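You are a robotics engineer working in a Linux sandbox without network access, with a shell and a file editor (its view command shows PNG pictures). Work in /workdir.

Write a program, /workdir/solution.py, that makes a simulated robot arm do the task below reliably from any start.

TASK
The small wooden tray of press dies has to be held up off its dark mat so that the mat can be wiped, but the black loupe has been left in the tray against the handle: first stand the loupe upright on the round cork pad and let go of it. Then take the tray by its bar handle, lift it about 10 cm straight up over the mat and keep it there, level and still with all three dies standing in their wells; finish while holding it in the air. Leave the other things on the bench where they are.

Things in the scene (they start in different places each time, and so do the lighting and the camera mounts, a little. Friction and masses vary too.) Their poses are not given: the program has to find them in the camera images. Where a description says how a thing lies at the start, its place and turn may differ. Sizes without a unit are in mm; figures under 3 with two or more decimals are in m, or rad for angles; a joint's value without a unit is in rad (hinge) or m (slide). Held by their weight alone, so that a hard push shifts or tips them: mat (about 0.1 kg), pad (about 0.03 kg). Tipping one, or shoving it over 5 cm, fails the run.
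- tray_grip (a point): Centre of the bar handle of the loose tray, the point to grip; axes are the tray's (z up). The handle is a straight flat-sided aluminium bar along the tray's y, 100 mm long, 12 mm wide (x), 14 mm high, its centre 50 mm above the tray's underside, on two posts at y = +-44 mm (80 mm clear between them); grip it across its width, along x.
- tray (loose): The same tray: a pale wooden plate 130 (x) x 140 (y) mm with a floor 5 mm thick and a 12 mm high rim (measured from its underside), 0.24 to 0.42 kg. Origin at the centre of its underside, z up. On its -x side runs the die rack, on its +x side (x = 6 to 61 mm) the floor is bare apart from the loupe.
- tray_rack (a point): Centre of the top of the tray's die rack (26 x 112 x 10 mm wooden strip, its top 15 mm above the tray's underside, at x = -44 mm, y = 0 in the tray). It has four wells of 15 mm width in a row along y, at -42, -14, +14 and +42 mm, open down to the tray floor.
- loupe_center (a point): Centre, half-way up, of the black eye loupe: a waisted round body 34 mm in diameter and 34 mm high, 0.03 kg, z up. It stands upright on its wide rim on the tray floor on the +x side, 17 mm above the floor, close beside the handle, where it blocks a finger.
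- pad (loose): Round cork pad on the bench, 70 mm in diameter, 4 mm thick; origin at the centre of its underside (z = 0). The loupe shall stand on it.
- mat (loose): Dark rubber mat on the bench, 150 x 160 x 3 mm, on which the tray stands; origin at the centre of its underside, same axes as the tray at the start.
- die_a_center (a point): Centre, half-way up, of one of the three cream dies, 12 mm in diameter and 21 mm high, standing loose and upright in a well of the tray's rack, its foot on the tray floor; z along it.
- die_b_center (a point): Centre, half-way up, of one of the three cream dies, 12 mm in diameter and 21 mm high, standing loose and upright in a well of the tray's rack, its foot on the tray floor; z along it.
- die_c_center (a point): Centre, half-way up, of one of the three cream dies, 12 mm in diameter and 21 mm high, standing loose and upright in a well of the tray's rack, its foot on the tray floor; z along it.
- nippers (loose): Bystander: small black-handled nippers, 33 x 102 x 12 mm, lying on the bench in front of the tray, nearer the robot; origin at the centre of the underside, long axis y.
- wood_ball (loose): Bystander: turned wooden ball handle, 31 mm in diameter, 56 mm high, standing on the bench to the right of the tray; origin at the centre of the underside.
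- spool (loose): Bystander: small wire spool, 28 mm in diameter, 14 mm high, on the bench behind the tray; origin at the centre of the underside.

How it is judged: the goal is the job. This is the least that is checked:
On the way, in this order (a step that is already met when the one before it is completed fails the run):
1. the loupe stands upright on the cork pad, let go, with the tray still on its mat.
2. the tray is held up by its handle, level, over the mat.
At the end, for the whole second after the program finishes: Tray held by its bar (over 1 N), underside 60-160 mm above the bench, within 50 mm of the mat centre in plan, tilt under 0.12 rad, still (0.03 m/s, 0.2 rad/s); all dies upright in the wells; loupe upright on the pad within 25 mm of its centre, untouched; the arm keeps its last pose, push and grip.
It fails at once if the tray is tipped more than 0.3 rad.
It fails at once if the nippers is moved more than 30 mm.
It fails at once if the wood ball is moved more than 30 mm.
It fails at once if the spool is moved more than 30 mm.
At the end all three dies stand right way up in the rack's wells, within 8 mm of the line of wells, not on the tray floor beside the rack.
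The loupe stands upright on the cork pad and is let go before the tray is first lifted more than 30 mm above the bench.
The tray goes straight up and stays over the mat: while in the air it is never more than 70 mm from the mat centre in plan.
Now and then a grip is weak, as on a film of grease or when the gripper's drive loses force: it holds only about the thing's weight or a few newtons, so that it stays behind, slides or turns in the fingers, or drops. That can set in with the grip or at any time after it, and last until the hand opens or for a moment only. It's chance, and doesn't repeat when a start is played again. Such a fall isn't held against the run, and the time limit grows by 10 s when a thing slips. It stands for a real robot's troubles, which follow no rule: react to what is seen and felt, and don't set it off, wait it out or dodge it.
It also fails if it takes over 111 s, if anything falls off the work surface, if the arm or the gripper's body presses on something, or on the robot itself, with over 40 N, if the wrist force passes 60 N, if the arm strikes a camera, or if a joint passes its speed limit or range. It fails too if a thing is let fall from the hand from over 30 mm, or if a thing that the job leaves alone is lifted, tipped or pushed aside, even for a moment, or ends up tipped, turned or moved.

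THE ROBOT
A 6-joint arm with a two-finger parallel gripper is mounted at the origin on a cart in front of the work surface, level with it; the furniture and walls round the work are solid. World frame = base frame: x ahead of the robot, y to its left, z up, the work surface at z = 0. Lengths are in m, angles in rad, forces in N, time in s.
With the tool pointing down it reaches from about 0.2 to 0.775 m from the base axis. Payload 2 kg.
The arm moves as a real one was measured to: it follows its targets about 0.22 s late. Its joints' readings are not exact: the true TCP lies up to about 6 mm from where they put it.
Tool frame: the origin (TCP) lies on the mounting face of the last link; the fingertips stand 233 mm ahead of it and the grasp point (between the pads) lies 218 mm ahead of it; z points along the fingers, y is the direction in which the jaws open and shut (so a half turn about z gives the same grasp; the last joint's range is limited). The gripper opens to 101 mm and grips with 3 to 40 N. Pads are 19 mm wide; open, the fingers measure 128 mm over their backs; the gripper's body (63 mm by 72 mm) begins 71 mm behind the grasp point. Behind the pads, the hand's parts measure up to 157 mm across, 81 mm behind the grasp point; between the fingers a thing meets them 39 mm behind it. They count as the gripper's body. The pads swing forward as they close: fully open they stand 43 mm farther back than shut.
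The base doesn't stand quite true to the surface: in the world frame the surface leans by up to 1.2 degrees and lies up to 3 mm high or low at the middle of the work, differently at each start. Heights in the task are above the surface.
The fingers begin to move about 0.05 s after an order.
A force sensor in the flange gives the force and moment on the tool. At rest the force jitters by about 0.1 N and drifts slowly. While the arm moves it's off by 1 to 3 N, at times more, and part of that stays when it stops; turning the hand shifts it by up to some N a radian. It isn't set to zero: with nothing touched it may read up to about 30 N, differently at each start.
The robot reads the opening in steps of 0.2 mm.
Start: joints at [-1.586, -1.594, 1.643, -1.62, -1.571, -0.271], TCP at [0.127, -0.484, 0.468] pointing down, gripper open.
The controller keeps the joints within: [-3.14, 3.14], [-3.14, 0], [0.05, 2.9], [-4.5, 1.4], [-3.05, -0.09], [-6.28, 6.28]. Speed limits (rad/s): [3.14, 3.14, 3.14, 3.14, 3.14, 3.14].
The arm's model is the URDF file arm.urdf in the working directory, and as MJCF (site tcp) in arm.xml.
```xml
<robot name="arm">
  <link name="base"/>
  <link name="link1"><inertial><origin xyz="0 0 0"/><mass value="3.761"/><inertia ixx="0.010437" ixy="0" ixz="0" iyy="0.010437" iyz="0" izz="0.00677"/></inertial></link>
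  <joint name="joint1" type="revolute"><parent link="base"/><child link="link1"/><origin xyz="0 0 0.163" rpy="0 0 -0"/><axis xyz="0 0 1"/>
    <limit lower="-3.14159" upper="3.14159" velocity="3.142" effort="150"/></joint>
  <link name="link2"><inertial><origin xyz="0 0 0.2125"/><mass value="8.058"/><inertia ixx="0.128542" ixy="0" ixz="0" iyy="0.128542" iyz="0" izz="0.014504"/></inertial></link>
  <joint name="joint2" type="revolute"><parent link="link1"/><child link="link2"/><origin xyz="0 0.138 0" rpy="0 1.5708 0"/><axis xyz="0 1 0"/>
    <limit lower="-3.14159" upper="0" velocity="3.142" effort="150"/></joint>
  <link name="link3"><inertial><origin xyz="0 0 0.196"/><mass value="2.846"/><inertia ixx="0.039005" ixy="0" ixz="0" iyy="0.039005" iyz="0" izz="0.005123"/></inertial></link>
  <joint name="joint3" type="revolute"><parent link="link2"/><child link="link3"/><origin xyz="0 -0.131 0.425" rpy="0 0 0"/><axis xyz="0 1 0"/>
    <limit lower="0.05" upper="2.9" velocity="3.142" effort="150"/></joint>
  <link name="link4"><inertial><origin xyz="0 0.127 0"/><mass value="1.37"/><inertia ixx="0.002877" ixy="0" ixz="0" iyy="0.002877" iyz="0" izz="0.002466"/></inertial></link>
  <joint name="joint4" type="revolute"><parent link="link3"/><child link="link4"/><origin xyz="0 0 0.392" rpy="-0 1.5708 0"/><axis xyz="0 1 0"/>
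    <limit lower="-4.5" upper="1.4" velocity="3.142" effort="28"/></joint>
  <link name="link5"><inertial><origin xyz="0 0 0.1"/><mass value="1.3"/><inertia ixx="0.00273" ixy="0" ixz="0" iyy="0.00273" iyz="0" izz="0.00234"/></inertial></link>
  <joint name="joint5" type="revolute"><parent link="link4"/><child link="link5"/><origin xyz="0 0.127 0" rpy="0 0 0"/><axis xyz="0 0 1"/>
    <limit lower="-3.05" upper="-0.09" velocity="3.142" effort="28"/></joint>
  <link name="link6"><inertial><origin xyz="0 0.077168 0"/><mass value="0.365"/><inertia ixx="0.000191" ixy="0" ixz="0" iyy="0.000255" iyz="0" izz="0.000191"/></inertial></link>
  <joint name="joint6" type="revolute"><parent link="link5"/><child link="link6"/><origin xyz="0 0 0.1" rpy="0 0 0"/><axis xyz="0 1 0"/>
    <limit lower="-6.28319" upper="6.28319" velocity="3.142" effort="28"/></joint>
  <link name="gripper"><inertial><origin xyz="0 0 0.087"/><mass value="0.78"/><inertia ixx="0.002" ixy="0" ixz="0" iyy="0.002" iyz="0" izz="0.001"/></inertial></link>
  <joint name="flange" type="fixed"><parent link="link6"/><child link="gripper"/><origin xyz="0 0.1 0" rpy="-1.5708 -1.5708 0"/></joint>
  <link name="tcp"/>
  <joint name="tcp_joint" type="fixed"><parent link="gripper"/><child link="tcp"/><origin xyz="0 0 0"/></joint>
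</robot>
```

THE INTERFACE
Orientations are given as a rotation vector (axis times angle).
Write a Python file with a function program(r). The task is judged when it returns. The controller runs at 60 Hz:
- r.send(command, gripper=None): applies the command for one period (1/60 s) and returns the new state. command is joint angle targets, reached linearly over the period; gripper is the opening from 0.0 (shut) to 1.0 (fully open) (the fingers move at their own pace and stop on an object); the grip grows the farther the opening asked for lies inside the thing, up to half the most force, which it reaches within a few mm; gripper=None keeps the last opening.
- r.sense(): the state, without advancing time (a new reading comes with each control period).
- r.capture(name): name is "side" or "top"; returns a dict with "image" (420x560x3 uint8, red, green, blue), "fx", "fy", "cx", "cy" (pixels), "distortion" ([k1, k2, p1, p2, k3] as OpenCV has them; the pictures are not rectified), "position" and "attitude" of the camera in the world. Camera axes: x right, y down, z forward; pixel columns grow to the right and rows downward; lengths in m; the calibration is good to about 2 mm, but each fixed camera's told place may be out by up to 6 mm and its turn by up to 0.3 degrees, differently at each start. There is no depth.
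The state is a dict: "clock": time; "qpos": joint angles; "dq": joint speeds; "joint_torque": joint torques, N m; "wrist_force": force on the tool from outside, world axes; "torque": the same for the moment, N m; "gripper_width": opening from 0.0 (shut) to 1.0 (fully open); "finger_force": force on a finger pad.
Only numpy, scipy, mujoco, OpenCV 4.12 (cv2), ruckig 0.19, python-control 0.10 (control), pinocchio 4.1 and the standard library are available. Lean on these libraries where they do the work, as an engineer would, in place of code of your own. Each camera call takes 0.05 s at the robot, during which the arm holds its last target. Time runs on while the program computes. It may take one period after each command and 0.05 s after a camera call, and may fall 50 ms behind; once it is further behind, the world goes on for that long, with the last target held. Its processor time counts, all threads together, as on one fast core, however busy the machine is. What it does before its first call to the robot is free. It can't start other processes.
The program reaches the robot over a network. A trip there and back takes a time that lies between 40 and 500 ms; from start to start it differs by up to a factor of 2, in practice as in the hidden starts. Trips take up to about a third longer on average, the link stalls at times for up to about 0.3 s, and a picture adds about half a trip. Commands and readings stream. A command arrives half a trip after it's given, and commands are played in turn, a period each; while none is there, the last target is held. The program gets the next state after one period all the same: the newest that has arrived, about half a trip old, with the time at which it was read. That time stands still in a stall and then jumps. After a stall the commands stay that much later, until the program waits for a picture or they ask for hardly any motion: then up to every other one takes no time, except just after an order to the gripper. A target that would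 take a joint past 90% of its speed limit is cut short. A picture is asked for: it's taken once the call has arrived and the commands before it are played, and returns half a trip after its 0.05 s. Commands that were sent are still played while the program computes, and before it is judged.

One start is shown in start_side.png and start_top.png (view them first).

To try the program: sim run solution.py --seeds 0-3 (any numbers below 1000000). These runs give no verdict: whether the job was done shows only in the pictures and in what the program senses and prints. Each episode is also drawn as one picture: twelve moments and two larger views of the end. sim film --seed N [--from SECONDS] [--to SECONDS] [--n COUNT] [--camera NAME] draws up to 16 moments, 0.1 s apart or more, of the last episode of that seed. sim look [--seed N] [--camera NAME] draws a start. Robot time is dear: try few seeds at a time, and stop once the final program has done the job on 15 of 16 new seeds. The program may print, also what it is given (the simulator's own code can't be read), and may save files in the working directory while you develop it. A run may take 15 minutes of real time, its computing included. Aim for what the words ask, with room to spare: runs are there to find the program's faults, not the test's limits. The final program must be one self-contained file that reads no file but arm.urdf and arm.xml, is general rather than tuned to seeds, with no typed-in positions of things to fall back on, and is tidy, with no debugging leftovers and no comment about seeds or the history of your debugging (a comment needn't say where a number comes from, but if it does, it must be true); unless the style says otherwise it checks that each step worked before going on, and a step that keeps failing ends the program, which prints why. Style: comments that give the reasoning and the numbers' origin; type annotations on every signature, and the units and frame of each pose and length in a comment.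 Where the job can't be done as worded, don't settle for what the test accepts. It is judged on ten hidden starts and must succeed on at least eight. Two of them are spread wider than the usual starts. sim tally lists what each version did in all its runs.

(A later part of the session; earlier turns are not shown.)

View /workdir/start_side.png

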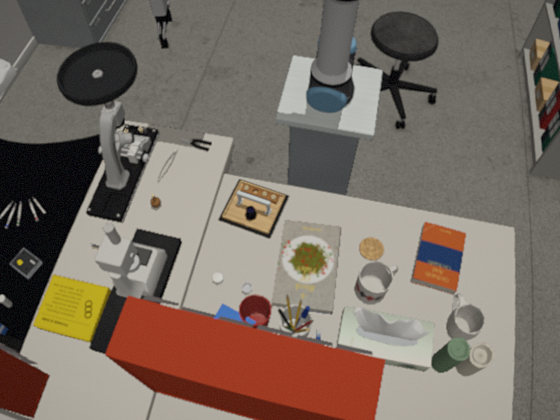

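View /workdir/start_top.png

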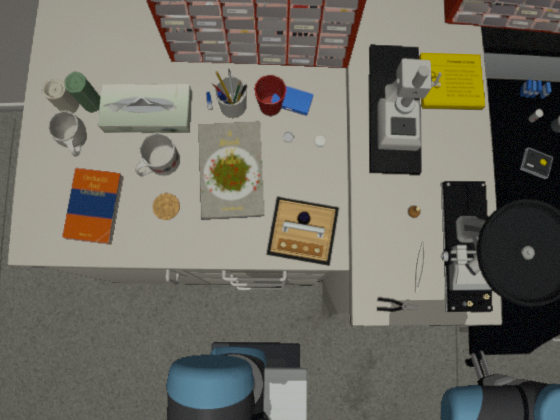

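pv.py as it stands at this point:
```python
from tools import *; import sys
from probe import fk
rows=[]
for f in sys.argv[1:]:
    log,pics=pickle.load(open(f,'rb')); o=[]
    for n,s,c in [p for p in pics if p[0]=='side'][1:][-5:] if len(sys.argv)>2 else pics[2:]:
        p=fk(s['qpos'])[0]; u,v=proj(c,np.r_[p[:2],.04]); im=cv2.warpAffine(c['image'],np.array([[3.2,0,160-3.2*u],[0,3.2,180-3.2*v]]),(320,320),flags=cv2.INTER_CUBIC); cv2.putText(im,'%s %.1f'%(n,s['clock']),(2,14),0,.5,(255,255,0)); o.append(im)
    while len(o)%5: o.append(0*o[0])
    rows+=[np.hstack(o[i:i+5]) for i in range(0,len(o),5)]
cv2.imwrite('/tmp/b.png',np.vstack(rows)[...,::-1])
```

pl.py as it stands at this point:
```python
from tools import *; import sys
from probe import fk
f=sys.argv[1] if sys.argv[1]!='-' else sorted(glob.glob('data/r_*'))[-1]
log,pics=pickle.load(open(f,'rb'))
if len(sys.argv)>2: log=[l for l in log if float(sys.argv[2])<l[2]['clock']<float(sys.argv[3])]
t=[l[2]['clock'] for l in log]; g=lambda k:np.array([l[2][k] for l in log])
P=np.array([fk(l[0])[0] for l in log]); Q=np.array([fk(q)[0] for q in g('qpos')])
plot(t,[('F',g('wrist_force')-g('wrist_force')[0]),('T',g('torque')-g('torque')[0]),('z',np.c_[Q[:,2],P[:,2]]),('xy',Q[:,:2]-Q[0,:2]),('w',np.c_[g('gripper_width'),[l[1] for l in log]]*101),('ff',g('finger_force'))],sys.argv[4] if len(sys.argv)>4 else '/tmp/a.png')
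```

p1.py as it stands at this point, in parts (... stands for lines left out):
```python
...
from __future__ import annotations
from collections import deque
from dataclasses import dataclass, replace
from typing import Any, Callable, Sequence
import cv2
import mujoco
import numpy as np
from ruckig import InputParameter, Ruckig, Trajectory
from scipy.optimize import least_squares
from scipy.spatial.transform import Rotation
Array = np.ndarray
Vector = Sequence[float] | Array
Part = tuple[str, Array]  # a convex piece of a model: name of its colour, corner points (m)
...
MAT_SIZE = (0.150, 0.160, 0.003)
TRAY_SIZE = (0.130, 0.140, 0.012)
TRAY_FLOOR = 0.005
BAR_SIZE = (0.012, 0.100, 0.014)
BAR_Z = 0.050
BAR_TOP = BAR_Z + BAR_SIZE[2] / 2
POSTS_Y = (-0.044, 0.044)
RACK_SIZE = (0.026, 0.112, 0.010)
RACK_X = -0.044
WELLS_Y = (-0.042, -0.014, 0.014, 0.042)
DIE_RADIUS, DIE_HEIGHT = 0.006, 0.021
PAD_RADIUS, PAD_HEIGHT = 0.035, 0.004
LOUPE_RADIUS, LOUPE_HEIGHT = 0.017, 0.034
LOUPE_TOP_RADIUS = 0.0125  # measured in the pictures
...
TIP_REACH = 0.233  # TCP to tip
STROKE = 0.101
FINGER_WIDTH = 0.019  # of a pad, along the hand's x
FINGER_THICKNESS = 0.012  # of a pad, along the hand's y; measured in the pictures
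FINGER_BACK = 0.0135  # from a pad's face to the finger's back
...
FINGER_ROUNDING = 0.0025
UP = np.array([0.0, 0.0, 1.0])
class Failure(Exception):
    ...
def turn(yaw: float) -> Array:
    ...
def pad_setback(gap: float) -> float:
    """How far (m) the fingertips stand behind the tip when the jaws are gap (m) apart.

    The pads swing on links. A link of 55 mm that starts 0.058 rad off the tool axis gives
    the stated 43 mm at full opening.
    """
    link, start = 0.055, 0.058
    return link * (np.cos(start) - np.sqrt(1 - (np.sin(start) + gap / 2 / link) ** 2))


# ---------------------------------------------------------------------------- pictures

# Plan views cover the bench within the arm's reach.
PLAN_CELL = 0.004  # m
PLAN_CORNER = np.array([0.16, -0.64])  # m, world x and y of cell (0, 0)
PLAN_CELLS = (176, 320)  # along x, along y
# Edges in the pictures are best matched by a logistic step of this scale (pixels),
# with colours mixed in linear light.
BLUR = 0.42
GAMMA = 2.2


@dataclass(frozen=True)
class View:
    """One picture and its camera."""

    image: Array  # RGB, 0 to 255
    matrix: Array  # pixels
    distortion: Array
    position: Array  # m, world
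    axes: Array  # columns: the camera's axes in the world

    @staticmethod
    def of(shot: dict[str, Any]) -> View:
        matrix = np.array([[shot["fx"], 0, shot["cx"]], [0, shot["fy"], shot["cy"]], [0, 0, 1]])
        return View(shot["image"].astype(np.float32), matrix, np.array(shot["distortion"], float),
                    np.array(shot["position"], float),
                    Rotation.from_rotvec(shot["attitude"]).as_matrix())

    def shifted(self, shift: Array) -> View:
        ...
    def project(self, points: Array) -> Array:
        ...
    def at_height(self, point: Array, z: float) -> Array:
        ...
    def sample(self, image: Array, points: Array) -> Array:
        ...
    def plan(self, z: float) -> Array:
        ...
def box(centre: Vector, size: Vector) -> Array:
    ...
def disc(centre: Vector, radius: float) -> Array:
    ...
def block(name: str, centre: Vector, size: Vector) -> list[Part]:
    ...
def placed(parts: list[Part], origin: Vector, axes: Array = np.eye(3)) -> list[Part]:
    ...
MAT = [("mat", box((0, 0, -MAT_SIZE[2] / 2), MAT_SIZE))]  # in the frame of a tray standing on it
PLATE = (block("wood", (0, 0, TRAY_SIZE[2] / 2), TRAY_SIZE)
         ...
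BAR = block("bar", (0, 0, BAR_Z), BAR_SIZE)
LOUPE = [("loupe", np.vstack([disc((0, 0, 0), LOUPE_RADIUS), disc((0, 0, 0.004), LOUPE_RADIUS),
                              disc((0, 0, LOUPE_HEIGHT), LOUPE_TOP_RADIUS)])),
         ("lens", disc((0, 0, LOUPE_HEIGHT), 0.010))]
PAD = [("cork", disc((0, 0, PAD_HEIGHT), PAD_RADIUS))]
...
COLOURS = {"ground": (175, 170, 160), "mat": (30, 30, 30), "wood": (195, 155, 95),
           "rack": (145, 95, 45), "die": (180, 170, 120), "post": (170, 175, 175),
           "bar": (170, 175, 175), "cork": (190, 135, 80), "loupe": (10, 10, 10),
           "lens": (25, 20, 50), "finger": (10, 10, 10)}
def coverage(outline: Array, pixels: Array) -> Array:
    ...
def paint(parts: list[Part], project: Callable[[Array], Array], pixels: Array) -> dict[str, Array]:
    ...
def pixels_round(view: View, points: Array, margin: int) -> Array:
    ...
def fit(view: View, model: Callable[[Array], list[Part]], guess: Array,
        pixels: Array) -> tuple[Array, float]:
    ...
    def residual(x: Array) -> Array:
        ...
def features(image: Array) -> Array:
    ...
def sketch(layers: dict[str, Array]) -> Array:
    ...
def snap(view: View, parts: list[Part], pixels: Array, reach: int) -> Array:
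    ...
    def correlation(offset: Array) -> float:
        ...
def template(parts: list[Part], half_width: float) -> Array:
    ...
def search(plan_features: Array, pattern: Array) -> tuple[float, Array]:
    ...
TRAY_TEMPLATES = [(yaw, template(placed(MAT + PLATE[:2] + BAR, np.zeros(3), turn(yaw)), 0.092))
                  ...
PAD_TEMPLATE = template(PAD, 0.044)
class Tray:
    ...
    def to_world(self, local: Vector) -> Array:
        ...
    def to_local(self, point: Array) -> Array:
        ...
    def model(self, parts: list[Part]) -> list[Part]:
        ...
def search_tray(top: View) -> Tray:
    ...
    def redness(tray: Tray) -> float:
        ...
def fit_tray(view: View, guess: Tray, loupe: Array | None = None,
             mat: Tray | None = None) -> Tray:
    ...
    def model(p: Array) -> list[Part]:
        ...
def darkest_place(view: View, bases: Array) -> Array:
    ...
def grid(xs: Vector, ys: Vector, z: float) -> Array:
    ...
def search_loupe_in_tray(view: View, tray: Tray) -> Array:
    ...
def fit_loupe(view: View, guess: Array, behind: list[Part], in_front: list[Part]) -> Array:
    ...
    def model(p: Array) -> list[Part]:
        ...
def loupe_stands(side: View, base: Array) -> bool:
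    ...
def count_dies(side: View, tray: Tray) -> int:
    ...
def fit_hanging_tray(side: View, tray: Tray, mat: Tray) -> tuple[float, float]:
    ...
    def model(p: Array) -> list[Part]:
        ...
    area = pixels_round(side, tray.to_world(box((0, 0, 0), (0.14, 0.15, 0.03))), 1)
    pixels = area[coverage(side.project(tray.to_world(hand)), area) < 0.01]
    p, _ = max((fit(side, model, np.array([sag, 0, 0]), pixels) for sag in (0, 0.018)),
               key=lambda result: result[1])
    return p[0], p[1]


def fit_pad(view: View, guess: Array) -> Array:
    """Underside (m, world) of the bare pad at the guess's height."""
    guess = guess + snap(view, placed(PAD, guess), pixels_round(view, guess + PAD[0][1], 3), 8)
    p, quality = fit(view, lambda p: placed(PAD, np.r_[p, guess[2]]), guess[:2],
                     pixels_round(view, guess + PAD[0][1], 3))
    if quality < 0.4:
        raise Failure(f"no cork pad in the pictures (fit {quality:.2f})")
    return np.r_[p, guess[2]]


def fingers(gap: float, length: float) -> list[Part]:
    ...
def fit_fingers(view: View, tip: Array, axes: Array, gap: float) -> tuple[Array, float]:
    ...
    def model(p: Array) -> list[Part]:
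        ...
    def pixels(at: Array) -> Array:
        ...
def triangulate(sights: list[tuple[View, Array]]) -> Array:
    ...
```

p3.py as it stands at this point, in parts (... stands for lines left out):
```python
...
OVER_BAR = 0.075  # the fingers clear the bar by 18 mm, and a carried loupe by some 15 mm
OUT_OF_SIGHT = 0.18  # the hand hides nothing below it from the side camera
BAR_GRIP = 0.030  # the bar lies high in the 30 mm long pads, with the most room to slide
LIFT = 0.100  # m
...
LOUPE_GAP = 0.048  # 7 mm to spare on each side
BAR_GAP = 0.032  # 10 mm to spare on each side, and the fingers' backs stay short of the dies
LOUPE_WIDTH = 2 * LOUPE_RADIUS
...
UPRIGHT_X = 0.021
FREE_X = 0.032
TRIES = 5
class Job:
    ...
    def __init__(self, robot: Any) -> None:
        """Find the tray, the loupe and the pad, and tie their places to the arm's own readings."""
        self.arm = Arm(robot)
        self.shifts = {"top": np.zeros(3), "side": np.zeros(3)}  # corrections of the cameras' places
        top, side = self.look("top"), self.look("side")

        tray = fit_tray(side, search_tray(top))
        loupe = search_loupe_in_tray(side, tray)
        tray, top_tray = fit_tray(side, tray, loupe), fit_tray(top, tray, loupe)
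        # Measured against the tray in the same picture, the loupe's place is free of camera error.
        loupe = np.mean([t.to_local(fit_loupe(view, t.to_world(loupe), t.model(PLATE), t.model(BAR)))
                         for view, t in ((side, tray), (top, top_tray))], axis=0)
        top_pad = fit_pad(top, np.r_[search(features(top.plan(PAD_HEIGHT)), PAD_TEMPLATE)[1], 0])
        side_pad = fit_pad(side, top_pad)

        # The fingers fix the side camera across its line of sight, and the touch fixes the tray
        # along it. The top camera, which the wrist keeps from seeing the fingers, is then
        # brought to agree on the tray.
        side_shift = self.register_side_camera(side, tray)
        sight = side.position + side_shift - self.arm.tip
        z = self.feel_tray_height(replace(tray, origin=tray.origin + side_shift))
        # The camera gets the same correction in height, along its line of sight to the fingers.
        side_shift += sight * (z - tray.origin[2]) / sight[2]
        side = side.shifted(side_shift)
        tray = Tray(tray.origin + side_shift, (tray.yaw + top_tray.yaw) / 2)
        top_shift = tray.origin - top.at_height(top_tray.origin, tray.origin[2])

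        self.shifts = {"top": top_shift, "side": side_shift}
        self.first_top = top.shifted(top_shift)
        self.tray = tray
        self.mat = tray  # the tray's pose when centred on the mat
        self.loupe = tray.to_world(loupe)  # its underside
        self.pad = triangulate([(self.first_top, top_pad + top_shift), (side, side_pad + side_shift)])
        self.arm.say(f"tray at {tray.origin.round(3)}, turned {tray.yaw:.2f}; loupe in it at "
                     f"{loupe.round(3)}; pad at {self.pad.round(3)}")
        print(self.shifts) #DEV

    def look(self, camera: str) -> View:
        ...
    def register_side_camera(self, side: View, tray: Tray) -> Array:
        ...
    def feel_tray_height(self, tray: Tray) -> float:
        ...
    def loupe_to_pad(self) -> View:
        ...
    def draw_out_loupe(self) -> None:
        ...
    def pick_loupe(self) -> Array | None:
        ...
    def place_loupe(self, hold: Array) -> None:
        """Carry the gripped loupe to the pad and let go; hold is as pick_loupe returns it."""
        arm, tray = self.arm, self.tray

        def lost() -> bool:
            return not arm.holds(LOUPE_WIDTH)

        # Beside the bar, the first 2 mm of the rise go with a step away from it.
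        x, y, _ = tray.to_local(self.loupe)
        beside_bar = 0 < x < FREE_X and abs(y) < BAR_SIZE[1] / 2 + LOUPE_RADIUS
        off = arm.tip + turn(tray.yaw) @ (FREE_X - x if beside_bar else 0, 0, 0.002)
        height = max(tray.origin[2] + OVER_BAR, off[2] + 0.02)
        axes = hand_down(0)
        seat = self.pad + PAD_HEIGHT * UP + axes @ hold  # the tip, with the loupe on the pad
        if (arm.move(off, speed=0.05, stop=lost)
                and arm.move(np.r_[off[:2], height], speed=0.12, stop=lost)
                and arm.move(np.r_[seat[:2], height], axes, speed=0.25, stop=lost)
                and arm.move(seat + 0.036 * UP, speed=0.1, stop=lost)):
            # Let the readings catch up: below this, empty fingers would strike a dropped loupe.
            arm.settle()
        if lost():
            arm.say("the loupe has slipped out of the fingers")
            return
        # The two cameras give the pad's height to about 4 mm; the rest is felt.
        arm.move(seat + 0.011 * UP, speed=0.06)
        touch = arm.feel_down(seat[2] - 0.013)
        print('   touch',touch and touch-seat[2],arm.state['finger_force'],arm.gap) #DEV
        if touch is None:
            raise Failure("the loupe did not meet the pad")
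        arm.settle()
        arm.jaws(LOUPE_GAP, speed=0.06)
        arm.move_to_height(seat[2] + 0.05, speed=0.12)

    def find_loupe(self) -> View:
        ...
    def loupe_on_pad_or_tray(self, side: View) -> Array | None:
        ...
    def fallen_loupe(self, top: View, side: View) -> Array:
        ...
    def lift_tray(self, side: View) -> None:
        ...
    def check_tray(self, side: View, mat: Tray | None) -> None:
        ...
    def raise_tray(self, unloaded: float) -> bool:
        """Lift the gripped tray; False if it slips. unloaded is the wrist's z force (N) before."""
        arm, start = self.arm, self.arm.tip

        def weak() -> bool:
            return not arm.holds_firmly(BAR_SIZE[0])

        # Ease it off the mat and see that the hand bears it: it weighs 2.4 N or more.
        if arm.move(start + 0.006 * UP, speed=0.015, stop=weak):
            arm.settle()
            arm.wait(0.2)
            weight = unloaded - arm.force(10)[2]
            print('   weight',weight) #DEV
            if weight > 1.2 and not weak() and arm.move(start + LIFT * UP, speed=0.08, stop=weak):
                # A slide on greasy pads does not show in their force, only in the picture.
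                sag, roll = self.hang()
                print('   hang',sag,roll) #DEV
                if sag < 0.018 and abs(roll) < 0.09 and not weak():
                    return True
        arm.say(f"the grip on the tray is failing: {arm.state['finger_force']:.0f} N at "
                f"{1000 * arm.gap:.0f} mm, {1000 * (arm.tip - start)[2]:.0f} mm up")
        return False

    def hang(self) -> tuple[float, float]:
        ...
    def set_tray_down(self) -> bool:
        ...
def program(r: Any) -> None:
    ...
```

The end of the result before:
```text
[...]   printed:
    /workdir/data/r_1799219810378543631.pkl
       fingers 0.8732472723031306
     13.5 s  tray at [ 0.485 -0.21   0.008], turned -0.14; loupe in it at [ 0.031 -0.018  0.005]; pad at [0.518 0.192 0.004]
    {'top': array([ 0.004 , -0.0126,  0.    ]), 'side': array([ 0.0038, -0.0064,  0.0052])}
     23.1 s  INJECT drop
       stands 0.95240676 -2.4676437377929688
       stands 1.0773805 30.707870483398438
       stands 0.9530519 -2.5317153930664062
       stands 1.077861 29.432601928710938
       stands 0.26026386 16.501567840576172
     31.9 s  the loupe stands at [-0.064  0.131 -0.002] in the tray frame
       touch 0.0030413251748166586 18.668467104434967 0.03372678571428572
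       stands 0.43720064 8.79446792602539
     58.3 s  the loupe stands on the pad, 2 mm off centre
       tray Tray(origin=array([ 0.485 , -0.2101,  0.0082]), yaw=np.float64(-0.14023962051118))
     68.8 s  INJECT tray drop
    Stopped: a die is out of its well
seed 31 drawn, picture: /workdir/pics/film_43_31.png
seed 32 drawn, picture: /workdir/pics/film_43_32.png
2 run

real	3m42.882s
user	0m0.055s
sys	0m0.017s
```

```bash
cd /workdir; python pv.py data/r_1799219810378543631.pkl data/r_1799219810540553510.pkl;  python pl.py data/r_1799219810378543631.pkl 58 77
```

View /tmp/b.png

View /workdir/pics/film_43_32.png

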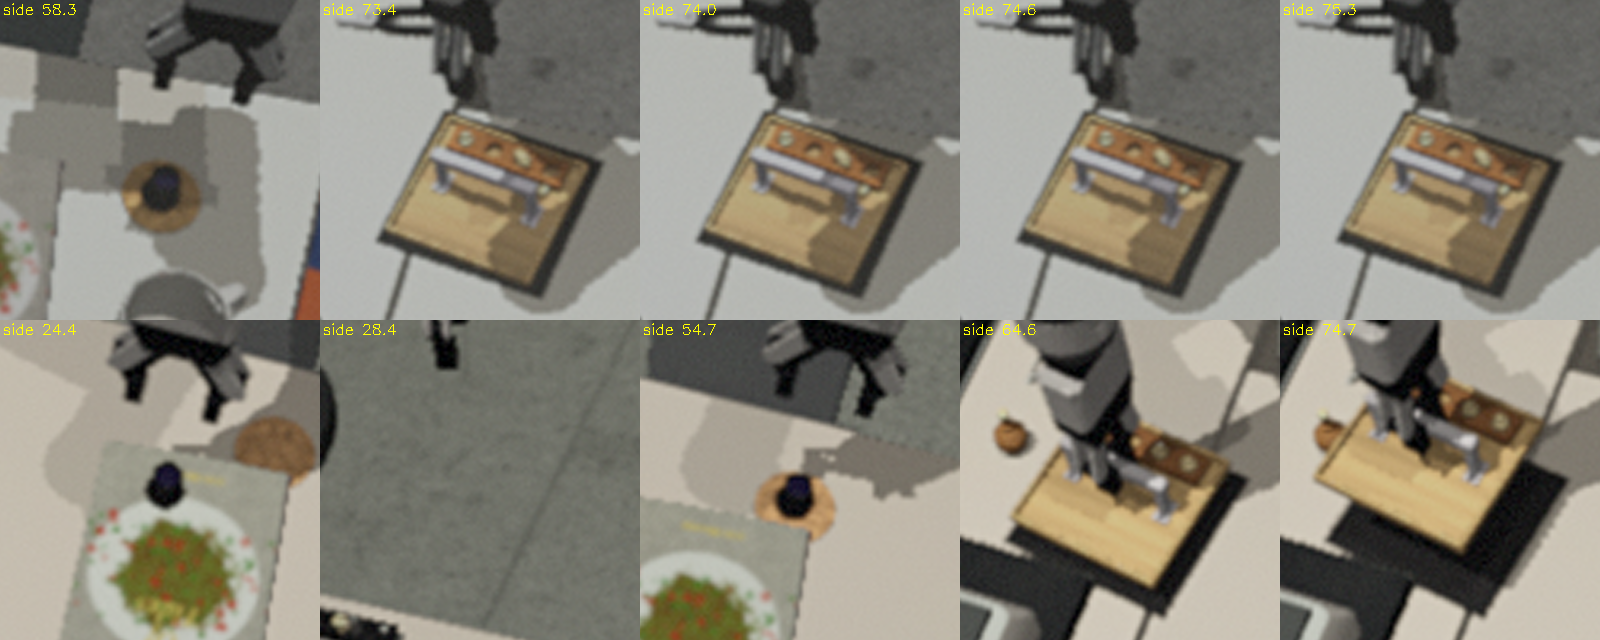

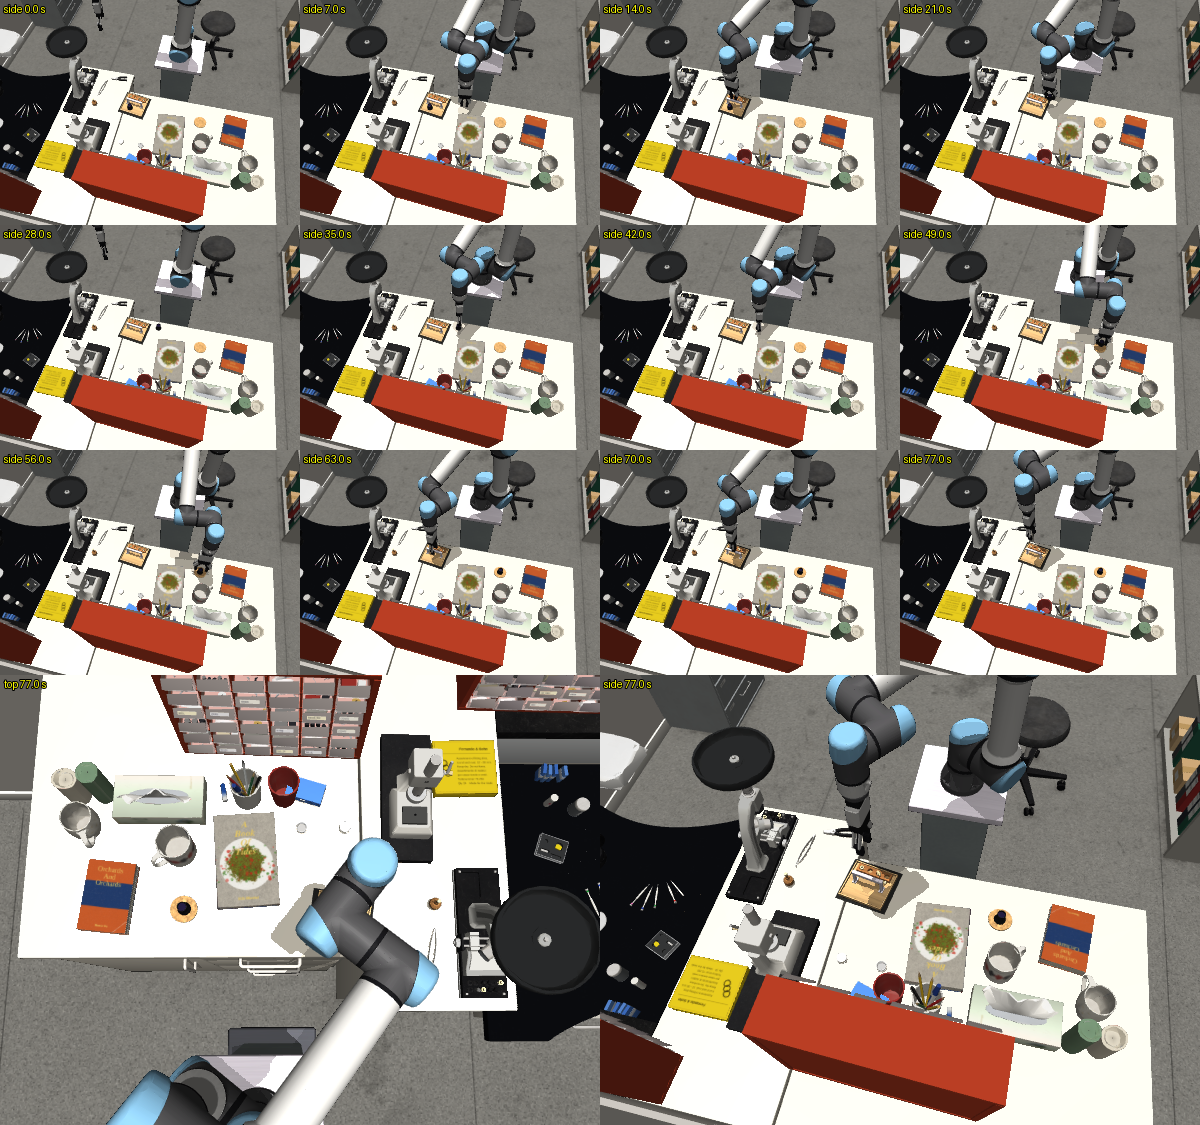

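```bash
cd /workdir; python - <<'E'
def sub(f,pairs):
    s=open(f).read()
    for a,b in pairs:
        assert s.count(a)==1,a
        s=s.replace(a,b)
    open(f,'w').write(s)
sub('p1.py',[('''def fit_pad(view''','''def search_pad(top: View) -> Array:
    """Rough place of the pad's underside (m, world), anywhere in reach."""
    score, xy = search(features(top.plan(PAD_HEIGHT)), PAD_TEMPLATE)
    if score < 0.6:
        raise Failure(f"no cork pad in the top picture (best match {score:.2f})")
    return np.r_[xy, 0]


def fit_pad(view'''),
('''    p, quality = fit(view, lambda p: placed(PAD, np.r_[p, guess[2]]), guess[:2],
                     pixels_round(view, guess + PAD[0][1], 3))
    if quality < 0.4:
        raise Failure(f"no cork pad in the pictures (fit {quality:.2f})")
''','''    p, _ = fit(view, lambda p: placed(PAD, np.r_[p, guess[2]]), guess[:2],
               pixels_round(view, guess + PAD[0][1], 3))
'''),
('''    def of(shot: dict[str, Any]) -> View:
''','''    def of(shot: dict[str, Any]) -> View:
        """The view for what the robot's capture call returns."""
''')])
sub('p3.py',[('''fit_pad(top, np.r_[search(features(top.plan(PAD_HEIGHT)), PAD_TEMPLATE)[1], 0])''','fit_pad(top, search_pad(top))'),
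('''        self.pad = triangulate([(self.first_top, top_pad + top_shift), (side, side_pad + side_shift)])
''','''        # Things in front may hide part of the pad from the side, so its height is kept to what
        # the bench's lean of up to 1.2 degrees allows.
        pad = triangulate([(self.first_top, top_pad + top_shift), (side, side_pad + side_shift)])
        bench, rise = z - MAT_SIZE[2], 0.003 + 0.021 * np.linalg.norm(pad - tray.origin)
        self.pad = self.first_top.at_height(pad, np.clip(pad[2], bench - rise, bench + rise))
'''),
('''        touch = arm.feel_down(seat[2] - 0.013)
        print('   touch',touch and touch-seat[2],arm.state['finger_force'],arm.gap) #DEV
        if touch is None:
            raise Failure("the loupe did not meet the pad")
        arm.settle()
        arm.jaws(LOUPE_GAP, speed=0.06)
''','''        if arm.feel_down(seat[2] - 0.02) is None:
            raise Failure("the loupe did not meet the pad")
        arm.settle()
        # Open no farther than keeps the fingers over the pad: other things may stand next to it.
        arm.jaws(2 * (PAD_RADIUS - FINGER_BACK) - 0.001, speed=0.06)
'''),
('''        # Ease it off the mat and see that the hand bears it: it weighs 2.4 N or more.
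''','''        # Even a fall of 25 mm throws dies out of their wells. So first ease the tray just off
        # the mat and see that the hand bears it: it weighs 2.4 N or more.
''')])
E
cat p1.py p2.py p3.py | grep -v '#DEV' > solution.py; awk 'length>100{print FILENAME": "FNR": "length}' solution.py; wc -l solution.py; sed -n '/^# -* the arm/,$p' solution.py
```

```text
solution.py: 147: 102
solution.py: 392: 104
solution.py: 394: 101
solution.py: 516: 101
solution.py: 572: 106
solution.py: 634: 103
solution.py: 695: 101
solution.py: 702: 101
solution.py: 741: 101
solution.py: 784: 108
solution.py: 817: 101
solution.py: 904: 107
solution.py: 920: 107
999 solution.py
# ---------------------------------------------------------------------------- the arm

PERIOD = 1 / 60  # s
FIRM = 12.0  # N on a pad; a sound grip was measured at 16 to 19, weak ones at 3 to 7
TOUCH = 2.5  # N, rise of the wrist force that counts as contact in a slow descent
SQUEEZE = 0.008  # m, how far inside a thing the jaws are ordered; enough for the full force
MODEL = mujoco.MjModel.from_xml_path("arm.xml")


def hand_down(yaw: float, lean: float = 0.0) -> Array:
    """Axes (world) of the hand pointing down, with its jaws across the direction yaw (rad).

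    lean (rad) tips the wrist end of the hand towards that direction.
    """
    return Rotation.from_euler("ZYX", [yaw, lean, np.pi]).as_matrix()


class Arm:
    """Straight-line moves, grips and touches, on top of the streamed joint interface."""

    def __init__(self, robot: Any) -> None:
        self.robot = robot
        self.data = mujoco.MjData(MODEL)
        self.state = robot.sense()
        self.joints = np.array(self.state["qpos"])  # rad, the last target
        self.tip, self.axes = self.kinematics(self.joints)  # m, world, the last target
        self.home = self.tip, self.axes  # the start pose, clear of both cameras' view of the bench
        self.opening = float(np.clip(self.state["gripper_width"], 0, 1)) * STROKE  # m, last order
        self.forces = deque([self.state["wrist_force"]], maxlen=30)  # N, world, newest last

    def say(self, message: str) -> None:
        """Print a line of the run's log."""
        print(f"{self.state['clock']:5.1f} s  {message}")

    def kinematics(self, joints: Array) -> tuple[Array, Array]:
        """Tip (m, world) and hand axes for joint angles (rad)."""
        self.data.qpos[:] = joints
        mujoco.mj_kinematics(MODEL, self.data)
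        axes = self.data.site("tcp").xmat.reshape(3, 3).copy()
        return self.data.site("tcp").xpos + TIP_REACH * axes[:, 2], axes

    def solve(self, tip: Array, axes: Array) -> Array:
        """Joint angles (rad) near the last target for a tip (m, world) and axes, by Newton steps."""
        joints, jacobian = self.joints.copy(), np.zeros((6, 6))
        for _ in range(8):
            at, now = self.kinematics(joints)
            error = np.r_[tip - at, Rotation.from_matrix(axes @ now.T).as_rotvec()]
            if np.abs(error).max() < 1e-5:
                if np.all((MODEL.jnt_range[:, 0] < joints) & (joints < MODEL.jnt_range[:, 1])):
                    return joints
                break
            mujoco.mj_comPos(MODEL, self.data)
            mujoco.mj_jac(MODEL, self.data, jacobian[:3], jacobian[3:], at, MODEL.site_bodyid[0])
            joints += np.linalg.solve(jacobian, error)
        raise Failure(f"the arm cannot reach {tip.round(3)}")

    @property
    def gap(self) -> float:
        """Measured distance between the pads (m)."""
        return self.state["gripper_width"] * STROKE

    @property
    def measured_tip(self) -> Array:
        """Tip (m, world) by the newest joint readings."""
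        return self.kinematics(self.state["qpos"])[0]

    def force(self, count: int) -> Array:
        """Wrist force (N, world), averaged over the newest count readings."""
        return np.mean(list(self.forces)[-count:], axis=0)

    def send(self) -> None:
        """Send the targets for one period."""
        clock = self.state["clock"]
        self.state = self.robot.send(self.joints, gripper=self.opening / STROKE)
        if self.state["clock"] > clock:
            self.forces.append(self.state["wrist_force"])

    def step(self, tip: Array, axes: Array) -> None:
        """Send a new tip (m, world) and axes for one period."""
        self.joints, self.tip, self.axes = self.solve(tip, axes), tip, axes
        self.send()

    def wait(self, seconds: float) -> None:
        """Hold still until the readings' own clock has run on, which rides out link stalls."""
        end = self.state["clock"] + seconds
        while self.state["clock"] < end:
            self.send()

    def settle(self) -> None:
        """Hold until the lagging arm has come within 0.001 rad of its target, 2 s at most."""
        end = self.state["clock"] + 2
        while np.abs(self.state["qpos"] - self.joints).max() > 0.001 and self.state["clock"] < end:
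            self.send()

    def move(self, tip: Array, axes: Array | None = None, speed: float = 0.3,
             stop: Callable[[], bool] | None = None) -> bool:
        """Move straight to tip (m, world) and axes at up to speed (m/s); False if stop ends it."""
        start, start_axes = self.tip, self.axes
        rotation = Rotation.from_matrix((start_axes if axes is None else axes) @ start_axes.T).as_rotvec()
        # A radian of turning counts as 0.2 m, which keeps the wrist under half its speed limit.
        length = max(np.linalg.norm(tip - start), 0.2 * np.linalg.norm(rotation), 1e-6)
        request, profile = InputParameter(1), Trajectory(1)
        request.target_position = [length]
        request.max_velocity, request.max_acceleration = [speed], [3 * speed]
        request.max_jerk = [20 * speed]
        Ruckig(1).calculate(request, profile)
        for time in np.arange(PERIOD, profile.duration + PERIOD, PERIOD):
            share = profile.at_time(min(time, profile.duration))[0][0] / length
            self.step(start + share * (tip - start),
                      Rotation.from_rotvec(share * rotation).as_matrix() @ start_axes)
            if stop is not None and stop():
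                return False
        return True

    def move_to_height(self, z: float, speed: float = 0.3) -> None:
        """Move the tip straight up or down to z (m, world) at up to speed (m/s)."""
        self.move(np.r_[self.tip[:2], z], speed=speed)

    def jaws(self, opening: float, speed: float = 0.15) -> None:
        """Order the jaws to opening (m) at speed (m/s), and wait until they are there or grip."""
        while self.opening != opening:
            stride = speed * PERIOD
            self.opening = float(np.clip(opening, self.opening - stride, self.opening + stride))
            self.send()
        closing, end = opening < self.gap, self.state["clock"] + 1.5
        while self.state["clock"] < end and abs(self.gap - opening) > 0.0005:
            if closing and self.state["finger_force"] > FIRM:
                break
            self.send()

    def holds(self, width: float) -> bool:
        """Whether something about width (m) wide is still between the pads."""
        return self.gap > width - 0.004

    def holds_firmly(self, width: float) -> bool:
        """Whether it is also gripped with about the full force."""
        return self.holds(width) and self.state["finger_force"] > FIRM

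    def grip(self, width: float) -> bool:
        """Close on a thing width (m) wide; if the grip is weak or empty, open and close again."""
        opening = self.opening
        for _ in range(3):
            self.jaws(width - SQUEEZE, speed=0.04)
            self.wait(0.2)  # for the force to level off
            if self.holds_firmly(width):
                return True
            self.say(f"poor grip: {self.state['finger_force']:.0f} N at {1000 * self.gap:.0f} mm")
            self.jaws(opening)
        return False

    def reach(self, tip: Array) -> bool:
        """Move the open hand to tip (m, world) among things; back off if it meets one."""
        self.settle()
        start, rest = self.tip, self.force(10)

        def bumped() -> bool:
            return self.state["finger_force"] > 3 or np.linalg.norm(self.force(3) - rest) > 7

        clear = self.move(tip, speed=0.05, stop=bumped)
        end = self.state["clock"] + 2
        while clear and np.linalg.norm(self.measured_tip - tip) > 0.0005 and self.state["clock"] < end:
            self.send()
            clear = not bumped()
        if not clear:
            self.say("the fingers met something on the way in")
            self.move(start, speed=0.15)
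        return clear

    def feel_down(self, lowest: float) -> float | None:
        """Lower the tip until it meets something, but not below lowest (m, world).

        Returns the tip's height (m, world) at the touch, where the hand is then left, or None.
        The target never leads the measured tip by over 1.7 mm. Whatever the link's delay, that
        bounds the force, at the 13 to 16 N/mm measured on the bar, to about 27 N.
        """
        self.settle()
        self.wait(0.15)
        end = self.state["clock"] + 3 + (self.tip[2] - lowest) / 0.0015
        while self.measured_tip[2] > lowest + 0.0003 and self.state["clock"] < end:
            z = max(self.tip[2] - 0.006 * PERIOD, self.measured_tip[2] - 0.0017, lowest)
            self.step(np.r_[self.tip[:2], min(z, self.tip[2])], self.axes)
            # The sensor wanders, so the rise is taken against the last half second only.
            if self.force(2)[2] - np.median([force[2] for force in self.forces]) > TOUCH:
                contact = self.measured_tip[2]
                self.step(np.r_[self.tip[:2], (contact + self.tip[2]) / 2], self.axes)
                self.step(np.r_[self.tip[:2], contact], self.axes)
                return contact
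        return None

    def look(self, camera: str) -> View:
        """A picture, taken once the arm stands still."""
        self.settle()
        view = View.of(self.robot.capture(camera))
        self.send()
        return view


# ---------------------------------------------------------------------------- the job

# Heights of the tip (m) above the tray's underside.
OVER_BAR = 0.075  # the fingers clear the bar by 18 mm, and a carried loupe by some 15 mm
OUT_OF_SIGHT = 0.18  # the hand hides nothing below it from the side camera
BAR_GRIP = 0.030  # the bar lies high in the 30 mm long pads, with the most room to slide
LIFT = 0.100  # m
# Openings (m) for going in.
LOUPE_GAP = 0.048  # 7 mm to spare on each side
BAR_GAP = 0.032  # 10 mm to spare on each side, and the fingers' backs stay short of the dies
LOUPE_WIDTH = 2 * LOUPE_RADIUS
# Places along the tray's x (m). The links behind the pads are 22 mm wide in the pictures, so an
# upright hand clears the bar by 4 mm at UPRIGHT_X. At FREE_X the loupe clears it by 9 mm.
UPRIGHT_X = 0.021
FREE_X = 0.032
TRIES = 5


class Job:
    """What is known of the scene (m, world), and the steps of the task."""

    def __init__(self, robot: Any) -> None:
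        """Find the tray, the loupe and the pad, and tie their places to the arm's own readings."""
        self.arm = Arm(robot)
        self.shifts = {"top": np.zeros(3), "side": np.zeros(3)}  # corrections of the cameras' places
        top, side = self.look("top"), self.look("side")

        tray = fit_tray(side, search_tray(top))
        loupe = search_loupe_in_tray(side, tray)
        tray, top_tray = fit_tray(side, tray, loupe), fit_tray(top, tray, loupe)
        # Measured against the tray in the same picture, the loupe's place is free of camera error.
        loupe = np.mean([t.to_local(fit_loupe(view, t.to_world(loupe), t.model(PLATE), t.model(BAR)))
                         for view, t in ((side, tray), (top, top_tray))], axis=0)
        top_pad = fit_pad(top, search_pad(top))
        side_pad = fit_pad(side, top_pad)

        # The fingers fix the side camera across its line of sight, and the touch fixes the tray
        # along it. The top camera, which the wrist keeps from seeing the fingers, is then
        # brought to agree on the tray.
        side_shift = self.register_side_camera(side, tray)
        sight = side.position + side_shift - self.arm.tip
        z = self.feel_tray_height(replace(tray, origin=tray.origin + side_shift))
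        # The camera gets the same correction in height, along its line of sight to the fingers.
        side_shift += sight * (z - tray.origin[2]) / sight[2]
        side = side.shifted(side_shift)
        tray = Tray(tray.origin + side_shift, (tray.yaw + top_tray.yaw) / 2)
        top_shift = tray.origin - top.at_height(top_tray.origin, tray.origin[2])

        self.shifts = {"top": top_shift, "side": side_shift}
        self.first_top = top.shifted(top_shift)
        self.tray = tray
        self.mat = tray  # the tray's pose when centred on the mat
        self.loupe = tray.to_world(loupe)  # its underside
        # Things in front may hide part of the pad from the side, so its height is kept to what
        # the bench's lean of up to 1.2 degrees allows.
        pad = triangulate([(self.first_top, top_pad + top_shift), (side, side_pad + side_shift)])
        bench, rise = z - MAT_SIZE[2], 0.003 + 0.021 * np.linalg.norm(pad - tray.origin)
        self.pad = self.first_top.at_height(pad, np.clip(pad[2], bench - rise, bench + rise))
        self.arm.say(f"tray at {tray.origin.round(3)}, turned {tray.yaw:.2f}; loupe in it at "
                     f"{loupe.round(3)}; pad at {self.pad.round(3)}")

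    def look(self, camera: str) -> View:
        """A picture, with the camera's place corrected as far as known."""
        return self.arm.look(camera).shifted(self.shifts[camera])

    def register_side_camera(self, side: View, tray: Tray) -> Array:
        """Shift (m, world) of the side camera that puts the fingers where the arm says they are."""
        arm = self.arm
        # Show the black pads near the tray, where the errors are the same as at the work,
        # against the ground that is brightest all over.
        spots = tray.origin + grid(np.arange(-0.06, 0.061, 0.02), np.arange(0.06, 0.201, 0.02), 0.09)
        patch = grid(np.arange(-0.03, 0.031, 0.01), np.arange(-0.06, 0.061, 0.01), 0)
        grey = cv2.erode(side.image.mean(axis=2), np.ones((5, 5)))
        spots = sorted(spots, key=lambda spot: -side.sample(grey, spot + patch).min())
        arm.opening = LOUPE_GAP
        arm.move(np.r_[spots[0][:2], OUT_OF_SIGHT], hand_down(0))
        for spot in spots[:TRIES]:
            to_camera = side.position - spot
            arm.move(spot, hand_down(np.arctan2(to_camera[1], to_camera[0])))
            seen, quality = fit_fingers(self.look("side"), arm.tip, arm.axes, arm.gap)
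            if quality > 0.7:
                return arm.tip - seen
        raise Failure("the side camera does not show the fingers")

    def feel_tray_height(self, tray: Tray) -> float:
        """Height (m, world) of the tray's underside, from touching its bar with shut fingers."""
        arm = self.arm
        doubt = 0.015  # m: 3 mm of bench height, 6 mm from its lean and 6 mm of arm error
        arm.opening = 0.0
        arm.move(tray.to_world((0, 0, OVER_BAR + doubt)), hand_down(tray.yaw))
        arm.move(tray.to_world((0, 0, BAR_TOP + doubt)), speed=0.1)
        touch = arm.feel_down(tray.origin[2] + BAR_TOP - doubt)
        if touch is None:
            raise Failure("the fingers did not meet the tray's bar")
        arm.move_to_height(touch - BAR_TOP + OVER_BAR, speed=0.1)
        return touch - BAR_TOP

    # ---- the loupe

    def loupe_to_pad(self) -> View:
        """Stand the loupe on the pad; returns the side picture that shows it there."""
        for _ in range(TRIES):
            x, y, _ = self.tray.to_local(self.loupe)
            if abs(x) < UPRIGHT_X - 0.002 and abs(y) < POSTS_Y[1]:
                self.draw_out_loupe()
            elif (hold := self.pick_loupe()) is not None:
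                self.place_loupe(hold)
            self.arm.move_to_height(self.tray.origin[2] + OUT_OF_SIGHT)
            side = self.find_loupe()
            # Within 15 mm of the centre, the whole foot is on the cork.
            if (off_centre := np.linalg.norm((self.loupe - self.pad)[:2])) < 0.015:
                self.arm.say(f"the loupe stands on the pad, {1000 * off_centre:.0f} mm off centre")
                return side
            self.arm.say(f"the loupe stands at {self.tray.to_local(self.loupe).round(3)} in the tray frame")
        raise Failure(f"the loupe is not on the pad after {TRIES} tries")

    def draw_out_loupe(self) -> None:
        """Slide a loupe that is partly under the bar out to the bare floor, and let go of it."""
        arm, tray = self.arm, self.tray
        x, y, _ = tray.to_local(self.loupe)
        # Leaning 15 degrees away from the bar, the links clear it by 3.5 mm with the pads' inner
        # corner at x = 4 mm. A finger that is in line with a post has to stay outside that too.
        lean, gap = np.radians(15), 0.044
        by_post = abs(y) + gap / 2 + FINGER_BACK > POSTS_Y[1] - 0.006
        corner = max(x - 0.006, 0.0075 if by_post else 0.004)
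        axes = hand_down(tray.yaw, lean)
        along = axes[:, 2]
        pad_ends = tray.to_world((corner + FINGER_WIDTH / 2 * np.cos(lean), y, TRAY_FLOOR + 0.008))
        tip = pad_ends + pad_setback(LOUPE_WIDTH) * along
        arm.opening = gap
        arm.move(tip - OVER_BAR * along, axes)
        if arm.reach(tip):
            if arm.grip(LOUPE_WIDTH):
                arm.move(tip + turn(tray.yaw) @ (FREE_X - x, 0, 0.001), speed=0.04)
                arm.settle()
                arm.jaws(gap)
            arm.move(arm.tip - OVER_BAR * along, speed=0.15)
        arm.move(tray.to_world((FREE_X, y, OVER_BAR + 0.02)), hand_down(tray.yaw))

    def pick_loupe(self) -> Array | None:
        """Grip the loupe; returns the tip less its underside (m, hand frame), or None."""
        arm, tray = self.arm, self.tray
        x, y, _ = tray.to_local(self.loupe)
        in_tray = abs(x) < TRAY_SIZE[0] / 2 and abs(y) < TRAY_SIZE[1] / 2
        # In the tray the jaws open along the bar; outside it, along the tray's near side.
        away = self.loupe - tray.origin
        yaw = tray.yaw if in_tray else (np.arctan2(away[1], away[0]) + np.pi / 2) % np.pi - np.pi / 2
        # With the fingertips 6 mm above its underside, the pads span the loupe's centre of mass.
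        tip = self.loupe + (0.006 - pad_setback(LOUPE_WIDTH)) * UP
        if in_tray and x > 0:
            tip = tip + turn(tray.yaw) @ (max(UPRIGHT_X - x, 0), 0, 0)
        arm.opening = LOUPE_GAP
        arm.move(np.r_[tip[:2], arm.tip[2]], hand_down(yaw))
        arm.move_to_height(max(tray.origin[2] + OVER_BAR, tip[2] + 0.05))
        if in_tray and 0 < x < 0.045 and abs(y) < 0.025:  # the fingers come down on bare floor
            if not arm.reach(tip):
                return None
        else:
            # Where it has fallen, a rim or some other thing may be under a finger: feel the way,
            # and leave room for the pads' swing as they close.
            if not arm.reach(tip + 0.02 * UP):
                return None
            if (touch := arm.feel_down(tip[2] + 0.003)) is not None:
                arm.move_to_height(touch + 0.005, speed=0.05)
            arm.settle()
        return (arm.tip - self.loupe) @ arm.axes if arm.grip(LOUPE_WIDTH) else None

    def place_loupe(self, hold: Array) -> None:
        """Carry the gripped loupe to the pad and let go; hold is as pick_loupe returns it."""
        arm, tray = self.arm, self.tray

        def lost() -> bool:
            return not arm.holds(LOUPE_WIDTH)

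        # Beside the bar, the first 2 mm of the rise go with a step away from it.
        x, y, _ = tray.to_local(self.loupe)
        beside_bar = 0 < x < FREE_X and abs(y) < BAR_SIZE[1] / 2 + LOUPE_RADIUS
        off = arm.tip + turn(tray.yaw) @ (FREE_X - x if beside_bar else 0, 0, 0.002)
        height = max(tray.origin[2] + OVER_BAR, off[2] + 0.02)
        axes = hand_down(0)
        seat = self.pad + PAD_HEIGHT * UP + axes @ hold  # the tip, with the loupe on the pad
        if (arm.move(off, speed=0.05, stop=lost)
                and arm.move(np.r_[off[:2], height], speed=0.12, stop=lost)
                and arm.move(np.r_[seat[:2], height], axes, speed=0.25, stop=lost)
                and arm.move(seat + 0.036 * UP, speed=0.1, stop=lost)):
            # Let the readings catch up: below this, empty fingers would strike a dropped loupe.
            arm.settle()
        if lost():
            arm.say("the loupe has slipped out of the fingers")
            return
        # The two cameras give the pad's height to about 4 mm; the rest is felt.
        arm.move(seat + 0.011 * UP, speed=0.06)
        if arm.feel_down(seat[2] - 0.02) is None:
            raise Failure("the loupe did not meet the pad")
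        arm.settle()
        # Open no farther than keeps the fingers over the pad: other things may stand next to it.
        arm.jaws(2 * (PAD_RADIUS - FINGER_BACK) - 0.001, speed=0.06)
        arm.move_to_height(seat[2] + 0.05, speed=0.12)

    def find_loupe(self) -> View:
        """Update the loupe's place from a new side picture, which is returned."""
        side = self.look("side")
        if (base := self.loupe_on_pad_or_tray(side)) is None:
            # Take the arm and its shadow away, and use both cameras.
            arm = self.arm
            back = arm.tip, arm.axes
            arm.move(*arm.home, speed=0.35)
            top, side = self.look("top"), self.look("side")
            if (base := self.loupe_on_pad_or_tray(side)) is None:
                base = self.fallen_loupe(top, side)
            arm.move(*back, speed=0.35)
        self.loupe = base
        return side

    def loupe_on_pad_or_tray(self, side: View) -> Array | None:
        """The loupe's underside (m, world), if it stands on the pad or on the tray's floor."""
        tray, steps = self.tray, np.arange(-0.03, 0.031, 0.002)
        guess = darkest_place(side, self.pad + grid(steps, steps, PAD_HEIGHT))
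        base = fit_loupe(side, guess, placed(PAD, self.pad), [])
        if np.linalg.norm((base - self.pad)[:2]) < PAD_RADIUS and loupe_stands(side, base):
            return base
        guess = tray.to_world(search_loupe_in_tray(side, tray))
        base = fit_loupe(side, guess, self.mat.model(MAT) + tray.model(PLATE), tray.model(BAR))
        return base if loupe_stands(side, base) else None

    def fallen_loupe(self, top: View, side: View) -> Array:
        """The loupe's underside (m, world), wherever the bench has turned dark since the start."""
        z = (self.pad[2] + self.tray.origin[2]) / 2
        darkening = (self.first_top.plan(z + 0.02) - top.plan(z + 0.02)).mean(axis=2)
        cell = cv2.minMaxLoc(cv2.GaussianBlur(darkening, (0, 0), 0.008 / PLAN_CELL))[3]
        seen = fit_loupe(top, np.r_[PLAN_CORNER + PLAN_CELL * np.array(cell), z], [], [])
        # It may stand on something, so its height has to come from the second camera.
        sight_line = np.array([top.at_height(seen, z + dz) for dz in np.arange(-0.01, 0.05, 0.002)])
        base = triangulate([(top, seen), (side, fit_loupe(side, darkest_place(side, sight_line), [], []))])
        if not loupe_stands(side, base):
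            raise Failure("the loupe has fallen over or out of sight, and cannot be stood up again")
        return base

    # ---- the tray

    def lift_tray(self, side: View) -> None:
        """Lift the tray and keep hold of it; side is a picture that shows it whole."""
        arm = self.arm
        self.check_tray(side, None)
        at_bar = False
        for _ in range(TRIES):
            tip = self.tray.to_world((0, 0, BAR_GRIP))
            if not at_bar:
                arm.opening = BAR_GAP
                arm.move(self.tray.to_world((0, 0, OVER_BAR + 0.04)), hand_down(self.tray.yaw + np.pi / 2))
                arm.move_to_height(self.tray.origin[2] + OVER_BAR, speed=0.15)
            at_bar = arm.reach(tip)
            if at_bar:
                arm.wait(0.2)
                unloaded = arm.force(10)[2]
                if arm.grip(BAR_SIZE[0]):
                    if self.raise_tray(unloaded):
                        arm.say("holding the tray over the mat")
                        return
                    at_bar = self.set_tray_down()
            if not at_bar:
                arm.move_to_height(self.tray.origin[2] + OUT_OF_SIGHT + 0.02)
                self.check_tray(self.look("side"), self.mat)
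        raise Failure(f"no lasting grip on the tray in {TRIES} tries")

    def check_tray(self, side: View, mat: Tray | None) -> None:
        """Update the tray's pose and make sure of the dies; mat is as for fit_tray."""
        for _ in range(3):
            self.tray = fit_tray(side, self.tray, mat=mat)
            if count_dies(side, self.tray) >= 3:
                return
            side = self.look("side")
        raise Failure("a die is out of its well")

    def raise_tray(self, unloaded: float) -> bool:
        """Lift the gripped tray; False if it slips. unloaded is the wrist's z force (N) before."""
        arm, start = self.arm, self.arm.tip

        def weak() -> bool:
            return not arm.holds_firmly(BAR_SIZE[0])

        # Even a fall of 25 mm throws dies out of their wells. So first ease the tray just off
        # the mat and see that the hand bears it: it weighs 2.4 N or more.
        if arm.move(start + 0.006 * UP, speed=0.015, stop=weak):
            arm.settle()
            arm.wait(0.2)
            weight = unloaded - arm.force(10)[2]
            if weight > 1.2 and not weak() and arm.move(start + LIFT * UP, speed=0.08, stop=weak):
                # A slide on greasy pads does not show in their force, only in the picture.
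                sag, roll = self.hang()
                if sag < 0.018 and abs(roll) < 0.09 and not weak():
                    return True
        arm.say(f"the grip on the tray is failing: {arm.state['finger_force']:.0f} N at "
                f"{1000 * arm.gap:.0f} mm, {1000 * (arm.tip - start)[2]:.0f} mm up")
        return False

    def hang(self) -> tuple[float, float]:
        """How far the held tray has slid down the pads (m), and how it has rolled (rad)."""
        held = replace(self.tray, origin=self.arm.tip - BAR_GRIP * UP)
        sag, roll = fit_hanging_tray(self.look("side"), held, self.mat)
        self.arm.wait(0.05)  # for readings that are newer than the picture
        return sag, roll

    def set_tray_down(self) -> bool:
        """Put the tray back on the mat and open; False if it has already left the fingers."""
        arm, seat = self.arm, self.tray.origin[2] + BAR_GRIP
        # Go down quickly, so that a fall is short, but only as far as shut fingers could go
        # without striking the bar of a tray that has dropped.
        arm.move_to_height(min(arm.tip[2], self.tray.origin[2] + BAR_TOP + 0.004), speed=0.2)
        arm.settle()
        if arm.tip[2] > seat + 0.012 and arm.holds(BAR_SIZE[0]):
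            sag = max(self.hang()[0], 0)
            if arm.holds(BAR_SIZE[0]):
                arm.move_to_height(min(arm.tip[2], seat + sag + 0.002), speed=0.08)
        held = arm.holds(BAR_SIZE[0])
        if held:
            arm.feel_down(seat)
            arm.settle()
        arm.jaws(BAR_GAP, speed=0.06)
        return held


def program(r: Any) -> None:
    """Do the job; if a step keeps failing, say why and stop."""
    try:
        job = Job(r)
        job.lift_tray(job.loupe_to_pad())
    except Failure as reason:
        print(f"Stopped: {reason}")
```

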